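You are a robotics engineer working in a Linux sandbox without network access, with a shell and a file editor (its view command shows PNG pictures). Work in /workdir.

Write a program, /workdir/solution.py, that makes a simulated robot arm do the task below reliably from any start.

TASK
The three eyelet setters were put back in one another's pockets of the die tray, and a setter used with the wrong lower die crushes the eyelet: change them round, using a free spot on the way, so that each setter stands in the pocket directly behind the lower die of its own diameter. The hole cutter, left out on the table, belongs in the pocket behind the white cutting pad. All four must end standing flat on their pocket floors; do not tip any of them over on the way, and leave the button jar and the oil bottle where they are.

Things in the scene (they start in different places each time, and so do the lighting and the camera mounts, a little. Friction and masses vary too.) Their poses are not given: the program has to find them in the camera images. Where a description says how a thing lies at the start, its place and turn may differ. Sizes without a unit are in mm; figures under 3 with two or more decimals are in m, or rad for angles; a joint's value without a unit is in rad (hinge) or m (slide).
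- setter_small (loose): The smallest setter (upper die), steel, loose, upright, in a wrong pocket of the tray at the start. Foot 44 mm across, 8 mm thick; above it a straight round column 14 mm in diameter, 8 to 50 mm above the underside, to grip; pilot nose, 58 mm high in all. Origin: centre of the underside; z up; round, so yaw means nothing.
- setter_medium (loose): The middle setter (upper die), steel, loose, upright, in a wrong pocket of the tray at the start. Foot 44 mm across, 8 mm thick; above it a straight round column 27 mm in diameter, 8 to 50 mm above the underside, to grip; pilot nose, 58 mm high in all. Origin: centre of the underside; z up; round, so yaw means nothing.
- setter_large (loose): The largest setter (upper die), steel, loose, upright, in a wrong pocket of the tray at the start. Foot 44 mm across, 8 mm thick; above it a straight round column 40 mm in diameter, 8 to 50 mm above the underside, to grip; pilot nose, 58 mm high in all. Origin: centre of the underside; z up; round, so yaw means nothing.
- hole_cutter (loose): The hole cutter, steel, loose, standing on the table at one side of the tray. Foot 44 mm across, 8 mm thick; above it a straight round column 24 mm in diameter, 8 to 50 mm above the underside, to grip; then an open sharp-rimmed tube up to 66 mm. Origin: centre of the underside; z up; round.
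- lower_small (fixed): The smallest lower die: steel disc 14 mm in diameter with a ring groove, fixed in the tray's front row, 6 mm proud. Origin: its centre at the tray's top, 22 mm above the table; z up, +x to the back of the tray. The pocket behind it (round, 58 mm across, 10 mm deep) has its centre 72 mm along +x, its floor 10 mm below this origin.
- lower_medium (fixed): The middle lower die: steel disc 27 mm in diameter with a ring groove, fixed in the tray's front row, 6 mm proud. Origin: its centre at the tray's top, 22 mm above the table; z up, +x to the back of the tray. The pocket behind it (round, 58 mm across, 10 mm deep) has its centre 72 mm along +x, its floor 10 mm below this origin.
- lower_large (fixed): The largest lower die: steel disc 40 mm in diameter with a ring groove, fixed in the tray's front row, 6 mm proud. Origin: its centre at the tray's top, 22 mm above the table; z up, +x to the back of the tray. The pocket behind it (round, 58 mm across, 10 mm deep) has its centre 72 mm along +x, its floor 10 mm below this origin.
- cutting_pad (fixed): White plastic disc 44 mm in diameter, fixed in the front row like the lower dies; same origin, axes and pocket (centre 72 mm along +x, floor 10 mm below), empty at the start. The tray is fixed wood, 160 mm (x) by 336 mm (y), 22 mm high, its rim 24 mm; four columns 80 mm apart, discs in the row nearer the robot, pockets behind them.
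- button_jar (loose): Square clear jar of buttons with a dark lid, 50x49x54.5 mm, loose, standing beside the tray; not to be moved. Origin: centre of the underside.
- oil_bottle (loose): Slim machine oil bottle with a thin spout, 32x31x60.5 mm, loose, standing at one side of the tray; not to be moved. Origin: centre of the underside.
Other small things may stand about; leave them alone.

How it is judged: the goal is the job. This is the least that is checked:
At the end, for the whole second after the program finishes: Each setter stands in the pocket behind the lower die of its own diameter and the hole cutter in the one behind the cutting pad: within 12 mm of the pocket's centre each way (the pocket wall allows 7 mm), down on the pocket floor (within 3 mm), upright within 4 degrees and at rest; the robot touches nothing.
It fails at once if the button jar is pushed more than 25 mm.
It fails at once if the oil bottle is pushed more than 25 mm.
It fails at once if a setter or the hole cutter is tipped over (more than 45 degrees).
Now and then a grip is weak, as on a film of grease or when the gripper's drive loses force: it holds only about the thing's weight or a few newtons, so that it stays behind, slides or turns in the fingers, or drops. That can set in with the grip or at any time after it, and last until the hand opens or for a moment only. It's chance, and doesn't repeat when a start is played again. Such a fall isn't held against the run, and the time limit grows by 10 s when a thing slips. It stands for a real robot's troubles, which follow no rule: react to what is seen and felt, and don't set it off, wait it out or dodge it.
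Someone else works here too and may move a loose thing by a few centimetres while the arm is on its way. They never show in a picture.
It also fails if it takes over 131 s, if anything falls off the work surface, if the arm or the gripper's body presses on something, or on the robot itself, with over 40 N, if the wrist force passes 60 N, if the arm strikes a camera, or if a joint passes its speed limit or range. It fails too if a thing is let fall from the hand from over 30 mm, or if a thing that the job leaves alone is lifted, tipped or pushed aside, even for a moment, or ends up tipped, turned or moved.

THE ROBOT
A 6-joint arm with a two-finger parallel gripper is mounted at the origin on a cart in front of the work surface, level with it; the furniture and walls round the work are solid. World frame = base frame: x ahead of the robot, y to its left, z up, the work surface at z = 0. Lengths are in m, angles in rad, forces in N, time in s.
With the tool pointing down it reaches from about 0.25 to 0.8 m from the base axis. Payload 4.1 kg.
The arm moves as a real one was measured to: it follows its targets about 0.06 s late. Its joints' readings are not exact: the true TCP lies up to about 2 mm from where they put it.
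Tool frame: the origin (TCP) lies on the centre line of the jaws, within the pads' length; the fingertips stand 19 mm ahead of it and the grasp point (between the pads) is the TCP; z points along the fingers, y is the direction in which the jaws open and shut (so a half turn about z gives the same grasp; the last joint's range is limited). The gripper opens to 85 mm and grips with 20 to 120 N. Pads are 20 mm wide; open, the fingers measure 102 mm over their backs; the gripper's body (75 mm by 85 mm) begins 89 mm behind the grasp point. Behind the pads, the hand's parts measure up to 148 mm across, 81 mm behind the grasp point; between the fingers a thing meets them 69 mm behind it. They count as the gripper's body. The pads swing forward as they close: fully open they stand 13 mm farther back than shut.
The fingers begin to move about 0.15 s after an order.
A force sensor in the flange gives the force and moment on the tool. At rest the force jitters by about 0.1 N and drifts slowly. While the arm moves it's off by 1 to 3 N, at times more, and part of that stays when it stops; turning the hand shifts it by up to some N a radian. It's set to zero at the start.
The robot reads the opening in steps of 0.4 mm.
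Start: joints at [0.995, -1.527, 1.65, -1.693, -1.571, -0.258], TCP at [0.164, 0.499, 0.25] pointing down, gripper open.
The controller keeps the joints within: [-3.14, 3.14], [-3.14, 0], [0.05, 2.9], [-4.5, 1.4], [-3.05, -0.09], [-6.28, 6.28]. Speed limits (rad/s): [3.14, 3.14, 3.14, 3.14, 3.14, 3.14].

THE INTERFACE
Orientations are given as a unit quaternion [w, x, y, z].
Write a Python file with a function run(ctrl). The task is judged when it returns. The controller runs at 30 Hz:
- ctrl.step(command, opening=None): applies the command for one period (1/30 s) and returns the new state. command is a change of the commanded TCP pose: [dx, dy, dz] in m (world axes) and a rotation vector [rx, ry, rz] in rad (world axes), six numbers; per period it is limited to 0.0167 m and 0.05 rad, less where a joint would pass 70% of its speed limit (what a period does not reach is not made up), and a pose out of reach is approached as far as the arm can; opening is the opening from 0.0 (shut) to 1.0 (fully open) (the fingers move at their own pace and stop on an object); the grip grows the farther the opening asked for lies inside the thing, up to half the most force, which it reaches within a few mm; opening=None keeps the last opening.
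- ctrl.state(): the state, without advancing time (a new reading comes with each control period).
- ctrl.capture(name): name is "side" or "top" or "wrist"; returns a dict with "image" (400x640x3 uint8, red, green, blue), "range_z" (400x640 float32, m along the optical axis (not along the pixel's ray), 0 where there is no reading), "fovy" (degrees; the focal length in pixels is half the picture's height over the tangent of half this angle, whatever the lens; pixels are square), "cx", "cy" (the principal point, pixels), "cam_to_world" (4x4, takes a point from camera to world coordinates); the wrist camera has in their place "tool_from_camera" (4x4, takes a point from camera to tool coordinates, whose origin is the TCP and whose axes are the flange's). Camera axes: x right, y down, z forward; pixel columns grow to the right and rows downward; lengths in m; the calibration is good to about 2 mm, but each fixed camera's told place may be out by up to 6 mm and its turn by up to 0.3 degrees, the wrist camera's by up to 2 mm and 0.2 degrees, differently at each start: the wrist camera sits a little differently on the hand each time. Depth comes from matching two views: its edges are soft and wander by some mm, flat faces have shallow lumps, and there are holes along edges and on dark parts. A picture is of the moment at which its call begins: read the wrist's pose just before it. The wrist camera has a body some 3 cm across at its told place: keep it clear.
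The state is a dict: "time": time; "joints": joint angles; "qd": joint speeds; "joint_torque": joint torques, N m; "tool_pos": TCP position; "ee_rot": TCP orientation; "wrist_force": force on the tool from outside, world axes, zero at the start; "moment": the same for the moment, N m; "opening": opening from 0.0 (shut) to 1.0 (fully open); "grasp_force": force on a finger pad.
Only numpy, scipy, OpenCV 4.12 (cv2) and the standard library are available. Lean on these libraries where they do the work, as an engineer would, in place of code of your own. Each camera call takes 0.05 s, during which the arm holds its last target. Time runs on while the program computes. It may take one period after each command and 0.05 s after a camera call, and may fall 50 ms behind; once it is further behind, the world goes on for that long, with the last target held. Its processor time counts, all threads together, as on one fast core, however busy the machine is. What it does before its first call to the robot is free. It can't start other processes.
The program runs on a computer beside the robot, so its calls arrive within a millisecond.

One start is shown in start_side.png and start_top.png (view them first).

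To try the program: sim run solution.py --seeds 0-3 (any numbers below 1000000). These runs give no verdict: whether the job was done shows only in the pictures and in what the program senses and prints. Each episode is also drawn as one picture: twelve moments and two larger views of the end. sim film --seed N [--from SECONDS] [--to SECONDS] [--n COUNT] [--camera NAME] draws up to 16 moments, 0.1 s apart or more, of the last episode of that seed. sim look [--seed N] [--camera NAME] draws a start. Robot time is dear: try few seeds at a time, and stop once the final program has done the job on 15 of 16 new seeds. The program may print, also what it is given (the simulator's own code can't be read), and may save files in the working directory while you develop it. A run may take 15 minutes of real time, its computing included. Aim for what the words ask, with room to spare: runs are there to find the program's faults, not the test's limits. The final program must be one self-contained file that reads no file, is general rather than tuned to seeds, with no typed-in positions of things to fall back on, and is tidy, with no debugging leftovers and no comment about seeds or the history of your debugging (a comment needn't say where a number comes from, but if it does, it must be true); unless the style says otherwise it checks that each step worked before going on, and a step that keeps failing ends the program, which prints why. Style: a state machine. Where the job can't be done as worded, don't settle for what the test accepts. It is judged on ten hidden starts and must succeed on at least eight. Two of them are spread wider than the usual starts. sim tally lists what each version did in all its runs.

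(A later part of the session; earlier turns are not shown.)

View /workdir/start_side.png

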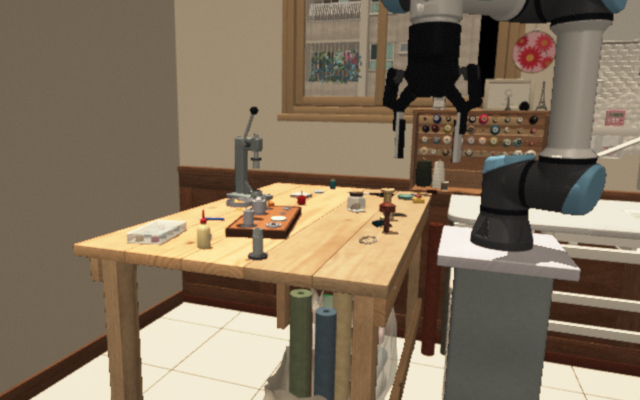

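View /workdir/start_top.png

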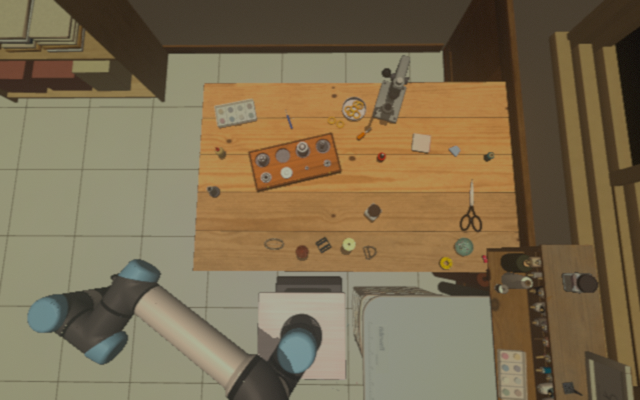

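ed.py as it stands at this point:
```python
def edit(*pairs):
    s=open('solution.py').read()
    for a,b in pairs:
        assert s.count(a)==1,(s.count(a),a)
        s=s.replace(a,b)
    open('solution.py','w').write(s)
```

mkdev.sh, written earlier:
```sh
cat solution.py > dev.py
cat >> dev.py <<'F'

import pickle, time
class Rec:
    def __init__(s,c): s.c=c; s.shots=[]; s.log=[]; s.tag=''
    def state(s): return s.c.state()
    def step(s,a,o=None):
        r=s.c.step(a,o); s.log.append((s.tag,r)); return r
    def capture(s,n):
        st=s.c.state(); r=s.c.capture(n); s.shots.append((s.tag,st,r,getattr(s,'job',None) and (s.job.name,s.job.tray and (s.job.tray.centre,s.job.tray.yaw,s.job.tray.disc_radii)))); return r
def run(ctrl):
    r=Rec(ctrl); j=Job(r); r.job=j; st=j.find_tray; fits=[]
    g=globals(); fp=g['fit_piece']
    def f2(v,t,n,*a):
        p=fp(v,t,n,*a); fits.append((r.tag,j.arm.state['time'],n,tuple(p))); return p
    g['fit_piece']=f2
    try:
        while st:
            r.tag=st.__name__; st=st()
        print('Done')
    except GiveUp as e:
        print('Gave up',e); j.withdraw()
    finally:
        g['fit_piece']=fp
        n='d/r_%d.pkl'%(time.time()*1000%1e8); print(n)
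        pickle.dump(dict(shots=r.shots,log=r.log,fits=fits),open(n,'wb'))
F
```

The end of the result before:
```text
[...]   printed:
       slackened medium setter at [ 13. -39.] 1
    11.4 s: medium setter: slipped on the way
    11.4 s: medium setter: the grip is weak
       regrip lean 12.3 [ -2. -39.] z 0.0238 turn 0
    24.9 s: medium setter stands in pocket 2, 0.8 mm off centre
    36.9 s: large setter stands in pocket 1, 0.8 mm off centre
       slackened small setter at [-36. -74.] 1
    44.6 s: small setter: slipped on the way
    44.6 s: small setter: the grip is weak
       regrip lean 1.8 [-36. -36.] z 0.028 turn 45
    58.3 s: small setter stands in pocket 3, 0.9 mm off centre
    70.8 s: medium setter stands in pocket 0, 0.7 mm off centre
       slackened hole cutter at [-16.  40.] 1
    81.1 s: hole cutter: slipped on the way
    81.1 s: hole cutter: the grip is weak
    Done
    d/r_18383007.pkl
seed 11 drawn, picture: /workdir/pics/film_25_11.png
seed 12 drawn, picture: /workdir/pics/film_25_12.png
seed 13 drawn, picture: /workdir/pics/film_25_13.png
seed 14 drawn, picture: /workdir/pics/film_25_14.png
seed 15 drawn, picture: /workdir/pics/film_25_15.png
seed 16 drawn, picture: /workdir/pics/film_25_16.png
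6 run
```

```bash
cd /workdir; awk 'length>100{print FILENAME": "FNR}' solution.py; sed -n '/^class Job/,$p' solution.py
```

```text
solution.py: 590
solution.py: 606
class Job:
    """Each state is a method that does one step, checks it and returns the next state.

    find_tray > survey > choose > (find_cutter) > locate > approach > grasp > lift >
    check_hold > carry > align > lower > release > verify > choose ... > inspect. A step that
    fails leads back to an earlier one, by way of put_down or recover if the piece has slipped.
    """

    def __init__(self, ctrl):
        self.ctrl = ctrl
        self.arm = Arm(ctrl)
        self.failures = Counter()
        self.tray = None
        self.homes = {}                    # name -> the column it belongs in
        self.pieces = {}                   # name -> Piece as last seen
        self.cutter_places = []            # where the cutter may stand
        self.far_clutter = self.near_clutter = np.empty((0, 3))
        self.name = self.column = None     # the piece being moved, and where to
        self.yaw = self.route = self.held_width = self.touchdown = None

    def run(self):
        state = self.find_tray
        try:
            while state:
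                state = state()
            print("Done: all four pieces stand in their pockets.")
        except GiveUp as reason:
            print(f"Gave up: {reason}")
            self.withdraw()

    # Helpers.

    def retry(self, state, reason):
        """Count a failure and go on with the given state, unless it keeps happening."""
        reason = f"{self.name}: {reason}" if self.name else reason
        self.failures[reason] += 1
        if self.failures[reason] >= MAX_TRIES:
            raise GiveUp(f"{reason} ({MAX_TRIES} times)")
        print(f"{self.arm.state['time']:.1f} s: {reason}")
        return state

    def withdraw(self):
        """Set down whatever is held and get clear."""
        if self.held_width is not None:
            self.arm.feel(np.r_[self.arm.position[:2], GRIP_HEIGHT - 0.004], 0.02, stop=self.lost)
            self.let_go()
        self.arm.rise(LOOK_HEIGHT)

    def let_go(self):
        self.arm.set_jaws(self.width + JAW_PLAY)
        self.held_width = None

    @property
    def width(self):
        return 2 * SHAPES[self.name].radius

    @property
    def tray_yaw(self):
        """The hand's yaw at which the jaws open across the row of pockets."""
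        return self.tray.yaw + np.pi / 2

    def others(self):
        return {name: piece.base for name, piece in self.pieces.items() if name != self.name}

    def obstacles(self):
        """Points to keep clear of: the tops of the other pieces, and the things about."""
        angles = np.linspace(0, 2 * np.pi, 16)
        ring = np.c_[np.cos(angles), np.sin(angles), np.zeros(16)]
        pieces = np.vstack([base + SHAPES[name].radius * ring + SHAPES[name].height * UP
                            for name, base in self.others().items()])
        things = np.vstack([self.far_clutter, self.near_clutter])
        return pieces, things[flat_distance(things, self.pieces[self.name].base) > 0.028]

    def find(self, view, near, reach):
        return find_piece(view, self.tray, self.name, near, reach, self.others().values())

    def seated(self, piece, column):
        offset = piece.base - self.tray.pocket(column)
        return np.hypot(*offset[:2]) < 0.011 and abs(offset[2]) < 0.004 and lean(piece.axis) < UPRIGHT

    def is_free(self, column):
        return all(flat_distance(base, self.tray.pocket(column)) > POCKET_RADIUS + FOOT_RADIUS
                   for base in self.others().values())

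    def slipping(self):
        return self.arm.state["grasp_force"] < FIRM_GRIP

    def lost(self):
        """Whether the jaws have closed past where the column was."""
        return self.arm.opening < self.width - SQUEEZE + 0.0015

    def see_held(self, view):
        """The piece between the jaws, in the picture's frame; None if it is not seen there."""
        for hang in GRIP_HEIGHT + np.array([0, 0.015, 0.03]):
            piece = fit_piece(view, self.tray, self.name, self.arm.position + view.shift - hang * UP)
            if piece.misfit < MAX_MISFIT and flat_distance(piece.base, self.arm.position) < 0.025:
                return piece
        return None

    # States.

    def find_tray(self):
        view = View(self.ctrl.capture("top"))
        self.tray = spot_tray(view)
        if self.tray is None:
            return self.retry(self.find_tray, "the top camera shows no tray")
        self.cutter_places = spot_cutter(view, self.tray)
        # From so far away thin things look lower than they are.
        self.far_clutter = clutter(view, self.tray) * [1, 1, 1.25]
        return self.survey

    def survey(self):
        """Measure the tray, read its discs and tell the setters apart."""
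        view = self.arm.look_down_on(self.tray.centre, self.tray.yaw, SURVEY_HEIGHT)
        tray = fit_tray(view, self.tray, turn=True)
        if tray is None:
            return self.retry(self.survey, "the wrist camera shows no tray")
        self.tray = tray
        self.homes = read_discs(view, tray)
        if self.homes is None:
            return self.retry(self.survey, "the lower dies cannot be told apart")
        tray.disc_radii = disc_radii(self.homes)
        tops = [top for top in view.tops(above=0.042, least_pixels=25) if tray.outside(top) < 0]
        if len(tops) < len(SETTERS):
            return self.retry(self.survey, "a setter is missing from the tray")
        fits = [[fit_piece(view, tray, name, np.r_[top[:2], POCKET_FLOOR]) for top in tops]
                for name in SETTERS]
        pairs = linear_sum_assignment([[piece.misfit for piece in row] for row in fits])
        self.pieces = {SETTERS[i]: fits[i][j] for i, j in zip(*pairs)}
        if any(piece.misfit > MAX_MISFIT for piece in self.pieces.values()):
            return self.retry(self.survey, "the setters cannot be told apart")
        return self.choose

    def choose(self):
        """Next is a setter whose pocket is free, else one that makes room, last the cutter."""
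        astray = [name for name, piece in self.pieces.items()
                  if not self.seated(piece, self.homes[name])]
        if not astray:
            return self.inspect if CUTTER in self.pieces else self.find_cutter
        moves = [(name, self.homes[name]) for name in astray]
        detours = [(flat_distance(self.pieces[name].base, self.tray.pocket(column)), name, column)
                   for name in astray for column in range(len(POCKETS))]
        moves += [(name, column) for way, name, column in sorted(detours) if way > POCKET_RADIUS]
        for self.name, self.column in moves:
            if self.is_free(self.column):
                return self.locate
        raise GiveUp("no pocket is free")

    def find_cutter(self):
        self.name = CUTTER
        if not self.cutter_places:
            raise GiveUp("nothing on the table looks like the hole cutter")
        place = self.cutter_places.pop(0)
        piece = self.find(self.arm.look_down_on(place, self.tray_yaw), place, 0.15)
        if piece is None:
            self.cutter_places.insert(3, place)
            return self.retry(self.find_cutter, "not found where the top camera suggested")
        self.pieces[CUTTER] = piece
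        if flat_distance(piece.base, place) < 0.08:
            self.far_clutter = self.far_clutter[flat_distance(self.far_clutter, place) > 0.035]
        return self.choose

    def locate(self):
        """Look at the piece from above and choose how to take it."""
        last = self.pieces[self.name].base
        view = self.arm.look_down_on(last, self.tray_yaw)
        if self.tray.outside(last) < 0:
            self.tray = fit_tray(view, self.tray) or self.tray
        piece = self.find(view, last, 0.1)
        if piece is None:
            view = self.arm.look_down_on(last, self.tray_yaw, SURVEY_HEIGHT + 0.08)
            piece = self.find(view, last, 0.2)
        if piece is None:
            return self.retry(self.locate, "not seen standing anywhere near")
        self.pieces[self.name] = piece
        if self.seated(piece, self.column):
            return self.choose
        if flat_distance(piece.base, last) > 0.03:
            return self.retry(self.locate, "not where it was last seen")
        self.near_clutter = clutter(view, self.tray)[::4]
        self.yaw = plan_grasp_yaw(self.name, piece, self.tray_yaw, np.vstack(self.obstacles()))
        return self.approach

    def approach(self):
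        """Look again from just above the piece, then bring the jaws down round its column."""
        piece = self.pieces[self.name]
        axis = piece.axis if lean(piece.axis) > UPRIGHT else UP
        grip = grip_point(piece)
        back = (SHAPES[self.name].height + HOVER_GAP - GRIP_HEIGHT) * axis
        self.arm.move(grip + back + 0.025 * UP, grip + back, rotation=hand_rotation(self.yaw, axis))
        if np.linalg.norm(self.arm.position - grip - back) > 0.004:
            return self.retry(self.locate, "the arm does not get there")
        seen = self.find(self.arm.look(), grip, 0.03)
        if seen is None or flat_distance(grip_point(seen), grip) > 0.004:
            return self.retry(self.locate, "moved while the arm was on its way")
        if self.arm.feel(grip, 0.04, opening=self.width + JAW_PLAY):
            self.arm.move(grip + back)
            return self.retry(self.locate, "the fingers met something on the way down")
        return self.grasp

    def grasp(self):
        """Close the jaws, if the column still stands between them."""
        seen = self.see_held(self.arm.look())
        if seen is None or flat_distance(grip_point(seen), self.arm.position) > 0.005:
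            return self.retry(self.recover, "not between the jaws")
        self.arm.set_jaws(self.width - SQUEEZE)
        self.held_width = self.arm.opening
        if self.lost() or self.held_width > self.width + 0.003:
            return self.retry(self.recover, "the jaws did not close on the column")
        if self.slipping():
            return self.retry(self.recover, "the grip is weak")
        return self.lift

    def lift(self):
        """Plan the route from here and lift the piece straight up to it."""
        self.route = plan_carry(self.tray, self.arm.position, self.tray.pocket(self.column),
                                *self.obstacles())
        if not self.arm.move(self.route[0] + GRIP_HEIGHT * UP, rotation=hand_rotation(self.yaw),
                             speed=0.08, stop=self.slipping):
            return self.retry(self.put_down, "slipped on lifting")
        return self.check_hold

    def check_hold(self):
        """Make sure that the piece hangs firm, upright and high enough to be carried."""
        if self.slipping():
            return self.retry(self.put_down, "the grip is weak")
        view = self.arm.look()
        held = self.see_held(view)
        if held is None:
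            return self.retry(self.put_down, "not seen in the hand")
        hang = self.arm.position[2] + view.shift[2] - held.base[2]
        if hang > GRIP_HEIGHT + MAX_SAG or lean(held.axis) > 2 * UPRIGHT:
            return self.retry(self.put_down, "has shifted too far in the fingers")
        if held.base[2] < self.route[0, 2] - 0.004:
            self.arm.move(self.arm.position + (self.route[0, 2] - held.base[2]) * UP,
                          stop=self.slipping)
            return self.retry(self.check_hold, "hangs low")
        return self.carry

    def carry(self):
        corners = np.c_[self.route[1:, :2], np.full(len(self.route) - 1, self.arm.position[2])]
        if not self.arm.move(*corners, rotation=hand_rotation(self.tray_yaw), speed=0.16,
                             stop=self.slipping):
            self.route = rest_of(self.route, self.arm.position)
            return self.retry(self.check_hold, "slipped on the way")
        return self.align

    def align(self):
        """Centre the foot over the pocket, both measured in the same picture."""
        view = self.arm.look()
        self.tray = fit_tray(view, self.tray) or self.tray
        held = self.see_held(view)
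        self.arm.step()
        if self.lost():
            return self.retry(self.recover, "slipped out over the pocket")
        if held is None:
            return self.retry(self.put_down, "not seen in the hand")
        if lean(held.axis) > 2 * UPRIGHT:
            righting = Rotation.align_vectors([UP], [held.axis])[0]
            self.arm.move(self.arm.position, rotation=righting * self.arm.rotation)
            return self.retry(self.align, "turned in the fingers")
        self.touchdown = self.arm.position + self.tray.pocket(self.column) - held.base
        self.arm.move(np.r_[self.touchdown[:2], self.arm.position[2]])
        return self.lower

    def lower(self):
        """Go down by feel all the way: a piece that has slid meets the floor early."""
        top = self.arm.position
        touched = self.arm.feel(self.touchdown - 0.004 * UP, 0.025, stop=self.lost)
        if self.lost():
            return self.retry(self.recover, "slipped out over the pocket")
        if touched and self.arm.position[2] > self.touchdown[2] + 0.005:
            held = self.see_held(self.arm.look())
            if held is None or held.base[2] > POCKET_FLOOR + 0.005:
                self.arm.move(top)
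                return self.retry(self.align, "caught above the pocket floor")
        return self.release

    def release(self):
        self.let_go()
        if self.arm.opening < self.width + JAW_PLAY / 2:
            return self.retry(self.release, "the jaws did not open")
        self.arm.rise(POCKET_FLOOR + SHAPES[self.name].height + HOVER_GAP + 0.01, FULL_OPENING)
        return self.verify

    def verify(self):
        pocket = self.tray.pocket(self.column)
        piece = self.find(self.arm.look(), pocket, 0.05)
        self.pieces[self.name] = piece or Piece(pocket, UP, 1.0)
        if piece is None or not self.seated(piece, self.column):
            return self.retry(self.locate, "does not stand flat in the pocket")
        offset = 1000 * flat_distance(piece.base, pocket)
        print(f"{self.arm.state['time']:.1f} s: {self.name} stands in pocket {self.column}, "
              f"{offset:.1f} mm off centre")
        return self.choose

    def put_down(self):
        """Set a badly held piece down where it can stand, to grip it anew."""
        landing = np.r_[plan_landing(self.tray, self.arm.position), self.arm.position[2]]
        free = self.arm.state["wrist_force"]

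        def blocked():
            return np.linalg.norm(self.arm.state["wrist_force"] - free) > 3 * TOUCH_FORCE

        if flat_distance(landing, self.arm.position) > 0.005:
            self.arm.move(landing, speed=0.05, stop=lambda: self.lost() or blocked())
        height = self.tray.height(self.arm.position) + GRIP_HEIGHT - 0.001
        self.arm.feel(np.r_[self.arm.position[:2], height], 0.025, stop=self.lost)
        return self.recover

    def recover(self):
        """Open, get clear and look for the piece under the hand."""
        self.let_go()
        self.pieces[self.name] = Piece(np.r_[self.arm.position[:2], 0], UP, 1.0)
        self.arm.rise(LOOK_HEIGHT)
        return self.locate

    def inspect(self):
        """Look over the whole tray, with the hand well clear of it."""
        view = self.arm.look_down_on(self.tray.to_world(POCKETS.mean(axis=0)), self.tray.yaw,
                                     SURVEY_HEIGHT)
        self.tray = fit_tray(view, self.tray) or self.tray
        for self.name, self.column in self.homes.items():
            piece = self.find(view, self.tray.pocket(self.column), 0.04)
            if piece is None or not self.seated(piece, self.column):
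                return self.retry(self.locate, "not seated at the final look")
        return None


def run(ctrl):
    Job(ctrl).run()
```

```bash
cd /workdir; python3 - <<'E'
from ed import edit
edit(
("        self.yaw = self.route = self.held_width = self.touchdown = None\n","        self.yaw = self.route = self.touchdown = None\n        self.holding = False\n"),
("if self.held_width is not None:","if self.holding:"),
("        self.held_width = None\n","        self.holding = False\n"),
("self.held_width = self.arm.opening","self.holding = True"),
("self.held_width >","self.arm.opening >"),
("return np.hypot(*offset[:2]) < 0.011 and abs(offset[2]) < 0.004 and lean(piece.axis) < UPRIGHT","return (np.hypot(*offset[:2]) < 0.011 and abs(offset[2]) < 0.004\n                and lean(piece.axis) < UPRIGHT)"),
("            piece = fit_piece(view, self.tray, self.name, self.arm.position + view.shift - hang * UP)","            guess = self.arm.position + view.shift - hang * UP\n            piece = fit_piece(view, self.tray, self.name, guess)"),
)
E
sim run solution.py --seeds 100-115 | grep -v "stands in pocket"
```

```text
seed 100: ran (82.83 s, 0.68 s of it while the program computed)
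  peaks (forces smoothed over 0.04 s; joint_speed as a share of its limit): {'wrist_N': 12.58, 'joint_speed': 0.39}
  printed:
    35.3 s: medium setter: slipped on the way
    35.3 s: medium setter: the grip is weak
    57.4 s: large setter: slipped on the way
    58.0 s: large setter: hangs low
    Done: all four pieces stand in their pockets.
seed 101: ran (73.61 s, 0.74 s of it while the program computed)
  peaks (forces smoothed over 0.04 s; joint_speed as a share of its limit): {'wrist_N': 10.39, 'joint_speed': 0.38}
  printed:
    62.7 s: hole cutter: slipped on the way
    Done: all four pieces stand in their pockets.
seed 102: ran (91.19 s, 0.91 s of it while the program computed)
  peaks (forces smoothed over 0.04 s; joint_speed as a share of its limit): {'wrist_N': 12.0, 'joint_speed': 0.4}; upsets: ['hole_cutter was moved 26 mm at 71.4 s']
  printed:
    11.0 s: small setter: slipped on the way
    11.0 s: small setter: the grip is weak
    57.0 s: small setter: slipped on the way
    57.0 s: small setter: the grip is weak
    Done: all four pieces stand in their pockets.
seed 103: ran (72.83 s, 0.78 s of it while the program computed)
  peaks (forces smoothed over 0.04 s; joint_speed as a share of its limit): {'wrist_N': 9.8, 'joint_speed': 0.41}; upsets: ['hole_cutter was moved 18 mm at 53.3 s']
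  printed:
    Done: all four pieces stand in their pockets.
seed 104: ran (82.2 s, 0.73 s of it while the program computed)
  peaks (forces smoothed over 0.04 s; joint_speed as a share of its limit): {'wrist_N': 10.14, 'joint_speed': 0.35}
  printed:
    22.2 s: medium setter: slipped on lifting
    32.7 s: medium setter: slipped on the way
    33.3 s: medium setter: hangs low
    Done: all four pieces stand in their pockets.
seed 105: ran (93.19 s, 1.06 s of it while the program computed)
  peaks (forces smoothed over 0.04 s; joint_speed as a share of its limit): {'wrist_N': 15.46, 'joint_speed': 0.36}; upsets: ['hole_cutter was moved 29 mm at 39.0 s']
  printed:
    21.3 s: medium setter: slipped on lifting
    53.0 s: small setter: the grip is weak
    60.5 s: small setter: slipped on lifting
    Done: all four pieces stand in their pockets.
seed 106: ran (79.64 s, 0.84 s of it while the program computed)
  peaks (forces smoothed over 0.04 s; joint_speed as a share of its limit): {'wrist_N': 10.02, 'joint_speed': 0.35}
  printed:
    34.9 s: medium setter: slipped on lifting
    Done: all four pieces stand in their pockets.
seed 107: ran (72.28 s, 0.86 s of it while the program computed)
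  peaks (forces smoothed over 0.04 s; joint_speed as a share of its limit): {'wrist_N': 8.75, 'joint_speed': 0.39}
  printed:
    Done: all four pieces stand in their pockets.
seed 108: ran (72.1 s, 0.78 s of it while the program computed)
  peaks (forces smoothed over 0.04 s; joint_speed as a share of its limit): {'wrist_N': 10.46, 'joint_speed': 0.42}; upsets: ['hole_cutter was moved 27 mm at 11.8 s']
  printed:
    Done: all four pieces stand in their pockets.
seed 109: ran (72.02 s, 0.77 s of it while the program computed)
  peaks (forces smoothed over 0.04 s; joint_speed as a share of its limit): {'wrist_N': 7.41, 'joint_speed': 0.44}
  printed:
    Done: all four pieces stand in their pockets.
seed 110: ran (88.57 s, 0.75 s of it while the program computed)
  peaks (forces smoothed over 0.04 s; joint_speed as a share of its limit): {'wrist_N': 9.5, 'joint_speed': 0.39}
  printed:
    21.4 s: small setter: slipped on lifting
    68.0 s: hole cutter: the grip is weak
    Done: all four pieces stand in their pockets.
seed 111: ran (81.21 s, 0.74 s of it while the program computed)
  peaks (forces smoothed over 0.04 s; joint_speed as a share of its limit): {'wrist_N': 12.42, 'joint_speed': 0.35}
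  printed:
    60.7 s: hole cutter: slipped on lifting
    Done: all four pieces stand in their pockets.
seed 112: ran (73.14 s, 0.72 s of it while the program computed)
  peaks (forces smoothed over 0.04 s; joint_speed as a share of its limit): {'wrist_N': 10.52, 'joint_speed': 0.44}
  printed:
    Done: all four pieces stand in their pockets.
seed 113: ran (79.15 s, 0.68 s of it while the program computed)
  peaks (forces smoothed over 0.04 s; joint_speed as a share of its limit): {'wrist_N': 8.62, 'joint_speed': 0.34}
  printed:
    10.0 s: large setter: slipped on lifting
    Done: all four pieces stand in their pockets.
seed 114: ran (72.83 s, 0.74 s of it while the program computed)
  peaks (forces smoothed over 0.04 s; joint_speed as a share of its limit): {'wrist_N': 9.02, 'joint_speed': 0.34}
  printed:
    Done: all four pieces stand in their pockets.
seed 115: ran (78.39 s, 0.62 s of it while the program computed)
  peaks (forces smoothed over 0.04 s; joint_speed as a share of its limit): {'wrist_N': 7.37, 'joint_speed': 0.39}
  printed:
    46.2 s: medium setter: slipped on lifting
    Done: all four pieces stand in their pockets.
seed 100 drawn, picture: /workdir/pics/film_41_100.png
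seed 101 drawn, picture: /workdir/pics/film_41_101.png
seed 102 drawn, picture: /workdir/pics/film_41_102.png
seed 103 drawn, picture: /workdir/pics/film_41_103.png
seed 104 drawn, picture: /workdir/pics/film_41_104.png
seed 105 drawn, picture: /workdir/pics/film_41_105.png
seed 106 drawn, picture: /workdir/pics/film_41_106.png
seed 107 drawn, picture: /workdir/pics/film_41_107.png
seed 108 drawn, picture: /workdir/pics/film_41_108.png
seed 109 drawn, picture: /workdir/pics/film_41_109.png
seed 110 drawn, picture: /workdir/pics/film_41_110.png
seed 111 drawn, picture: /workdir/pics/film_41_111.png
seed 112 drawn, picture: /workdir/pics/film_41_112.png
seed 113 drawn, picture: /workdir/pics/film_41_113.png
seed 114 drawn, picture: /workdir/pics/film_41_114.png
seed 115 drawn, picture: /workdir/pics/film_41_115.png
16 run
```

```bash
cd /workdir; python3 -c "
import cv2,numpy as np
o=[cv2.resize(cv2.imread('pics/film_41_%d.png'%i)[675:1035,:600],None,fx=.75,fy=.75,interpolation=3) for i in range(100,116)]
cv2.imwrite('m.png',np.vstack([np.hstack(o[i:i+4]) for i in range(0,16,4)]))"; sim tally; rm -rf old d keep.py t?.py dev*.py inj.py probe.py ed.py u.py mkdev.sh m2.png __pycache__; ls
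```

View /workdir/m.png

```text
version 1, probe.py: 1 runs, on seeds 0; peak wrist force 0 N, highest fall 0 mm, largest shift of a thing to be left alone 0 mm
version 2, probe.py: 1 runs, on seeds 0; peak wrist force 1 N, highest fall 0 mm, largest shift of a thing to be left alone 0 mm
version 3, probe.py: 1 runs, on seeds 0; peak wrist force 10 N, highest fall 0 mm, largest shift of a thing to be left alone 0 mm
version 4, dev.py: 4 runs, on seeds 0-3; peak wrist force 14 N, highest fall 0 mm, largest shift of a thing to be left alone 0 mm
version 5, dev.py: 8 runs, on seeds 1,4-10; peak wrist force 12 N, highest fall 0 mm, largest shift of a thing to be left alone 0 mm
version 6, dev2.py: 4 runs, on seeds 11-14; peak wrist force 24 N, highest fall 0 mm, largest shift of a thing to be left alone 0 mm
version 7, dev2.py: 6 runs, on seeds 11-16; peak wrist force 13 N, highest fall 4 mm, largest shift of a thing to be left alone 0 mm
version 8, solution.py as it stands: 16 runs, on seeds 100-115; peak wrist force 16 N, highest fall 0 mm, largest shift of a thing to be left alone 0 mm
m.png
pics
solution.py
start_side.png
start_top.png
```

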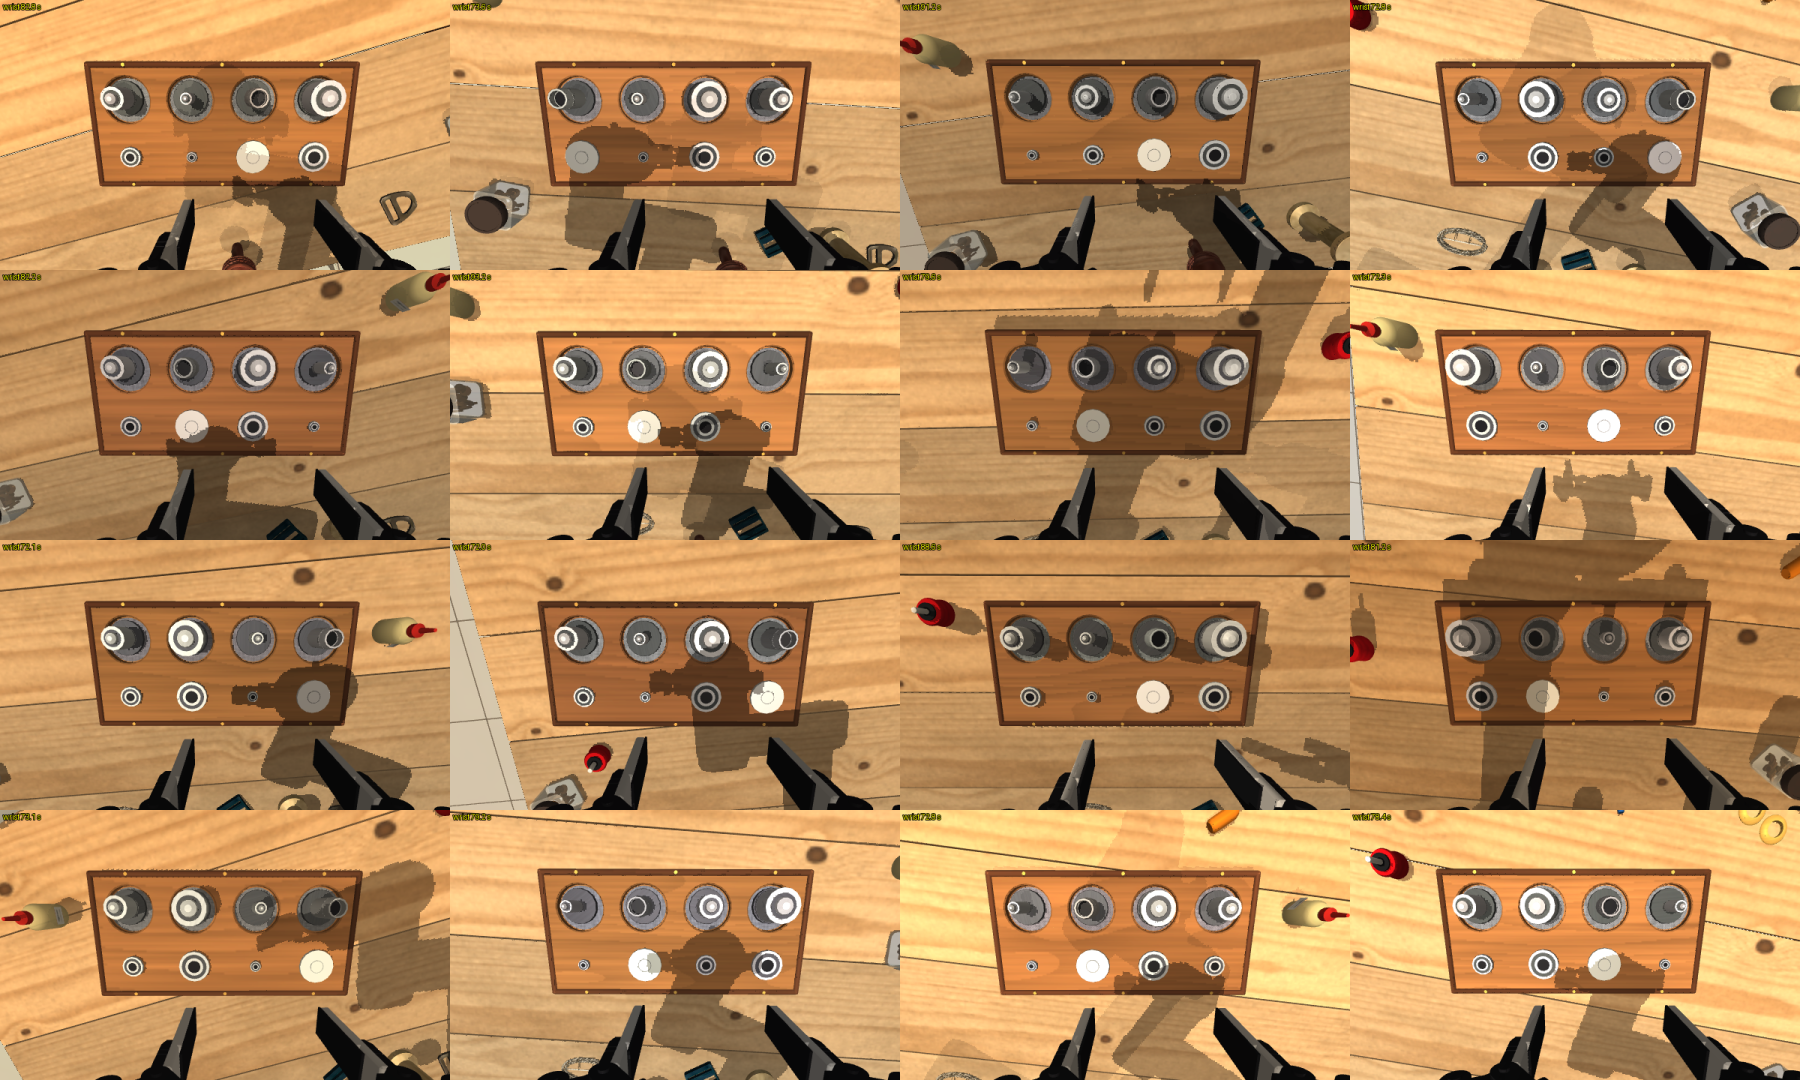

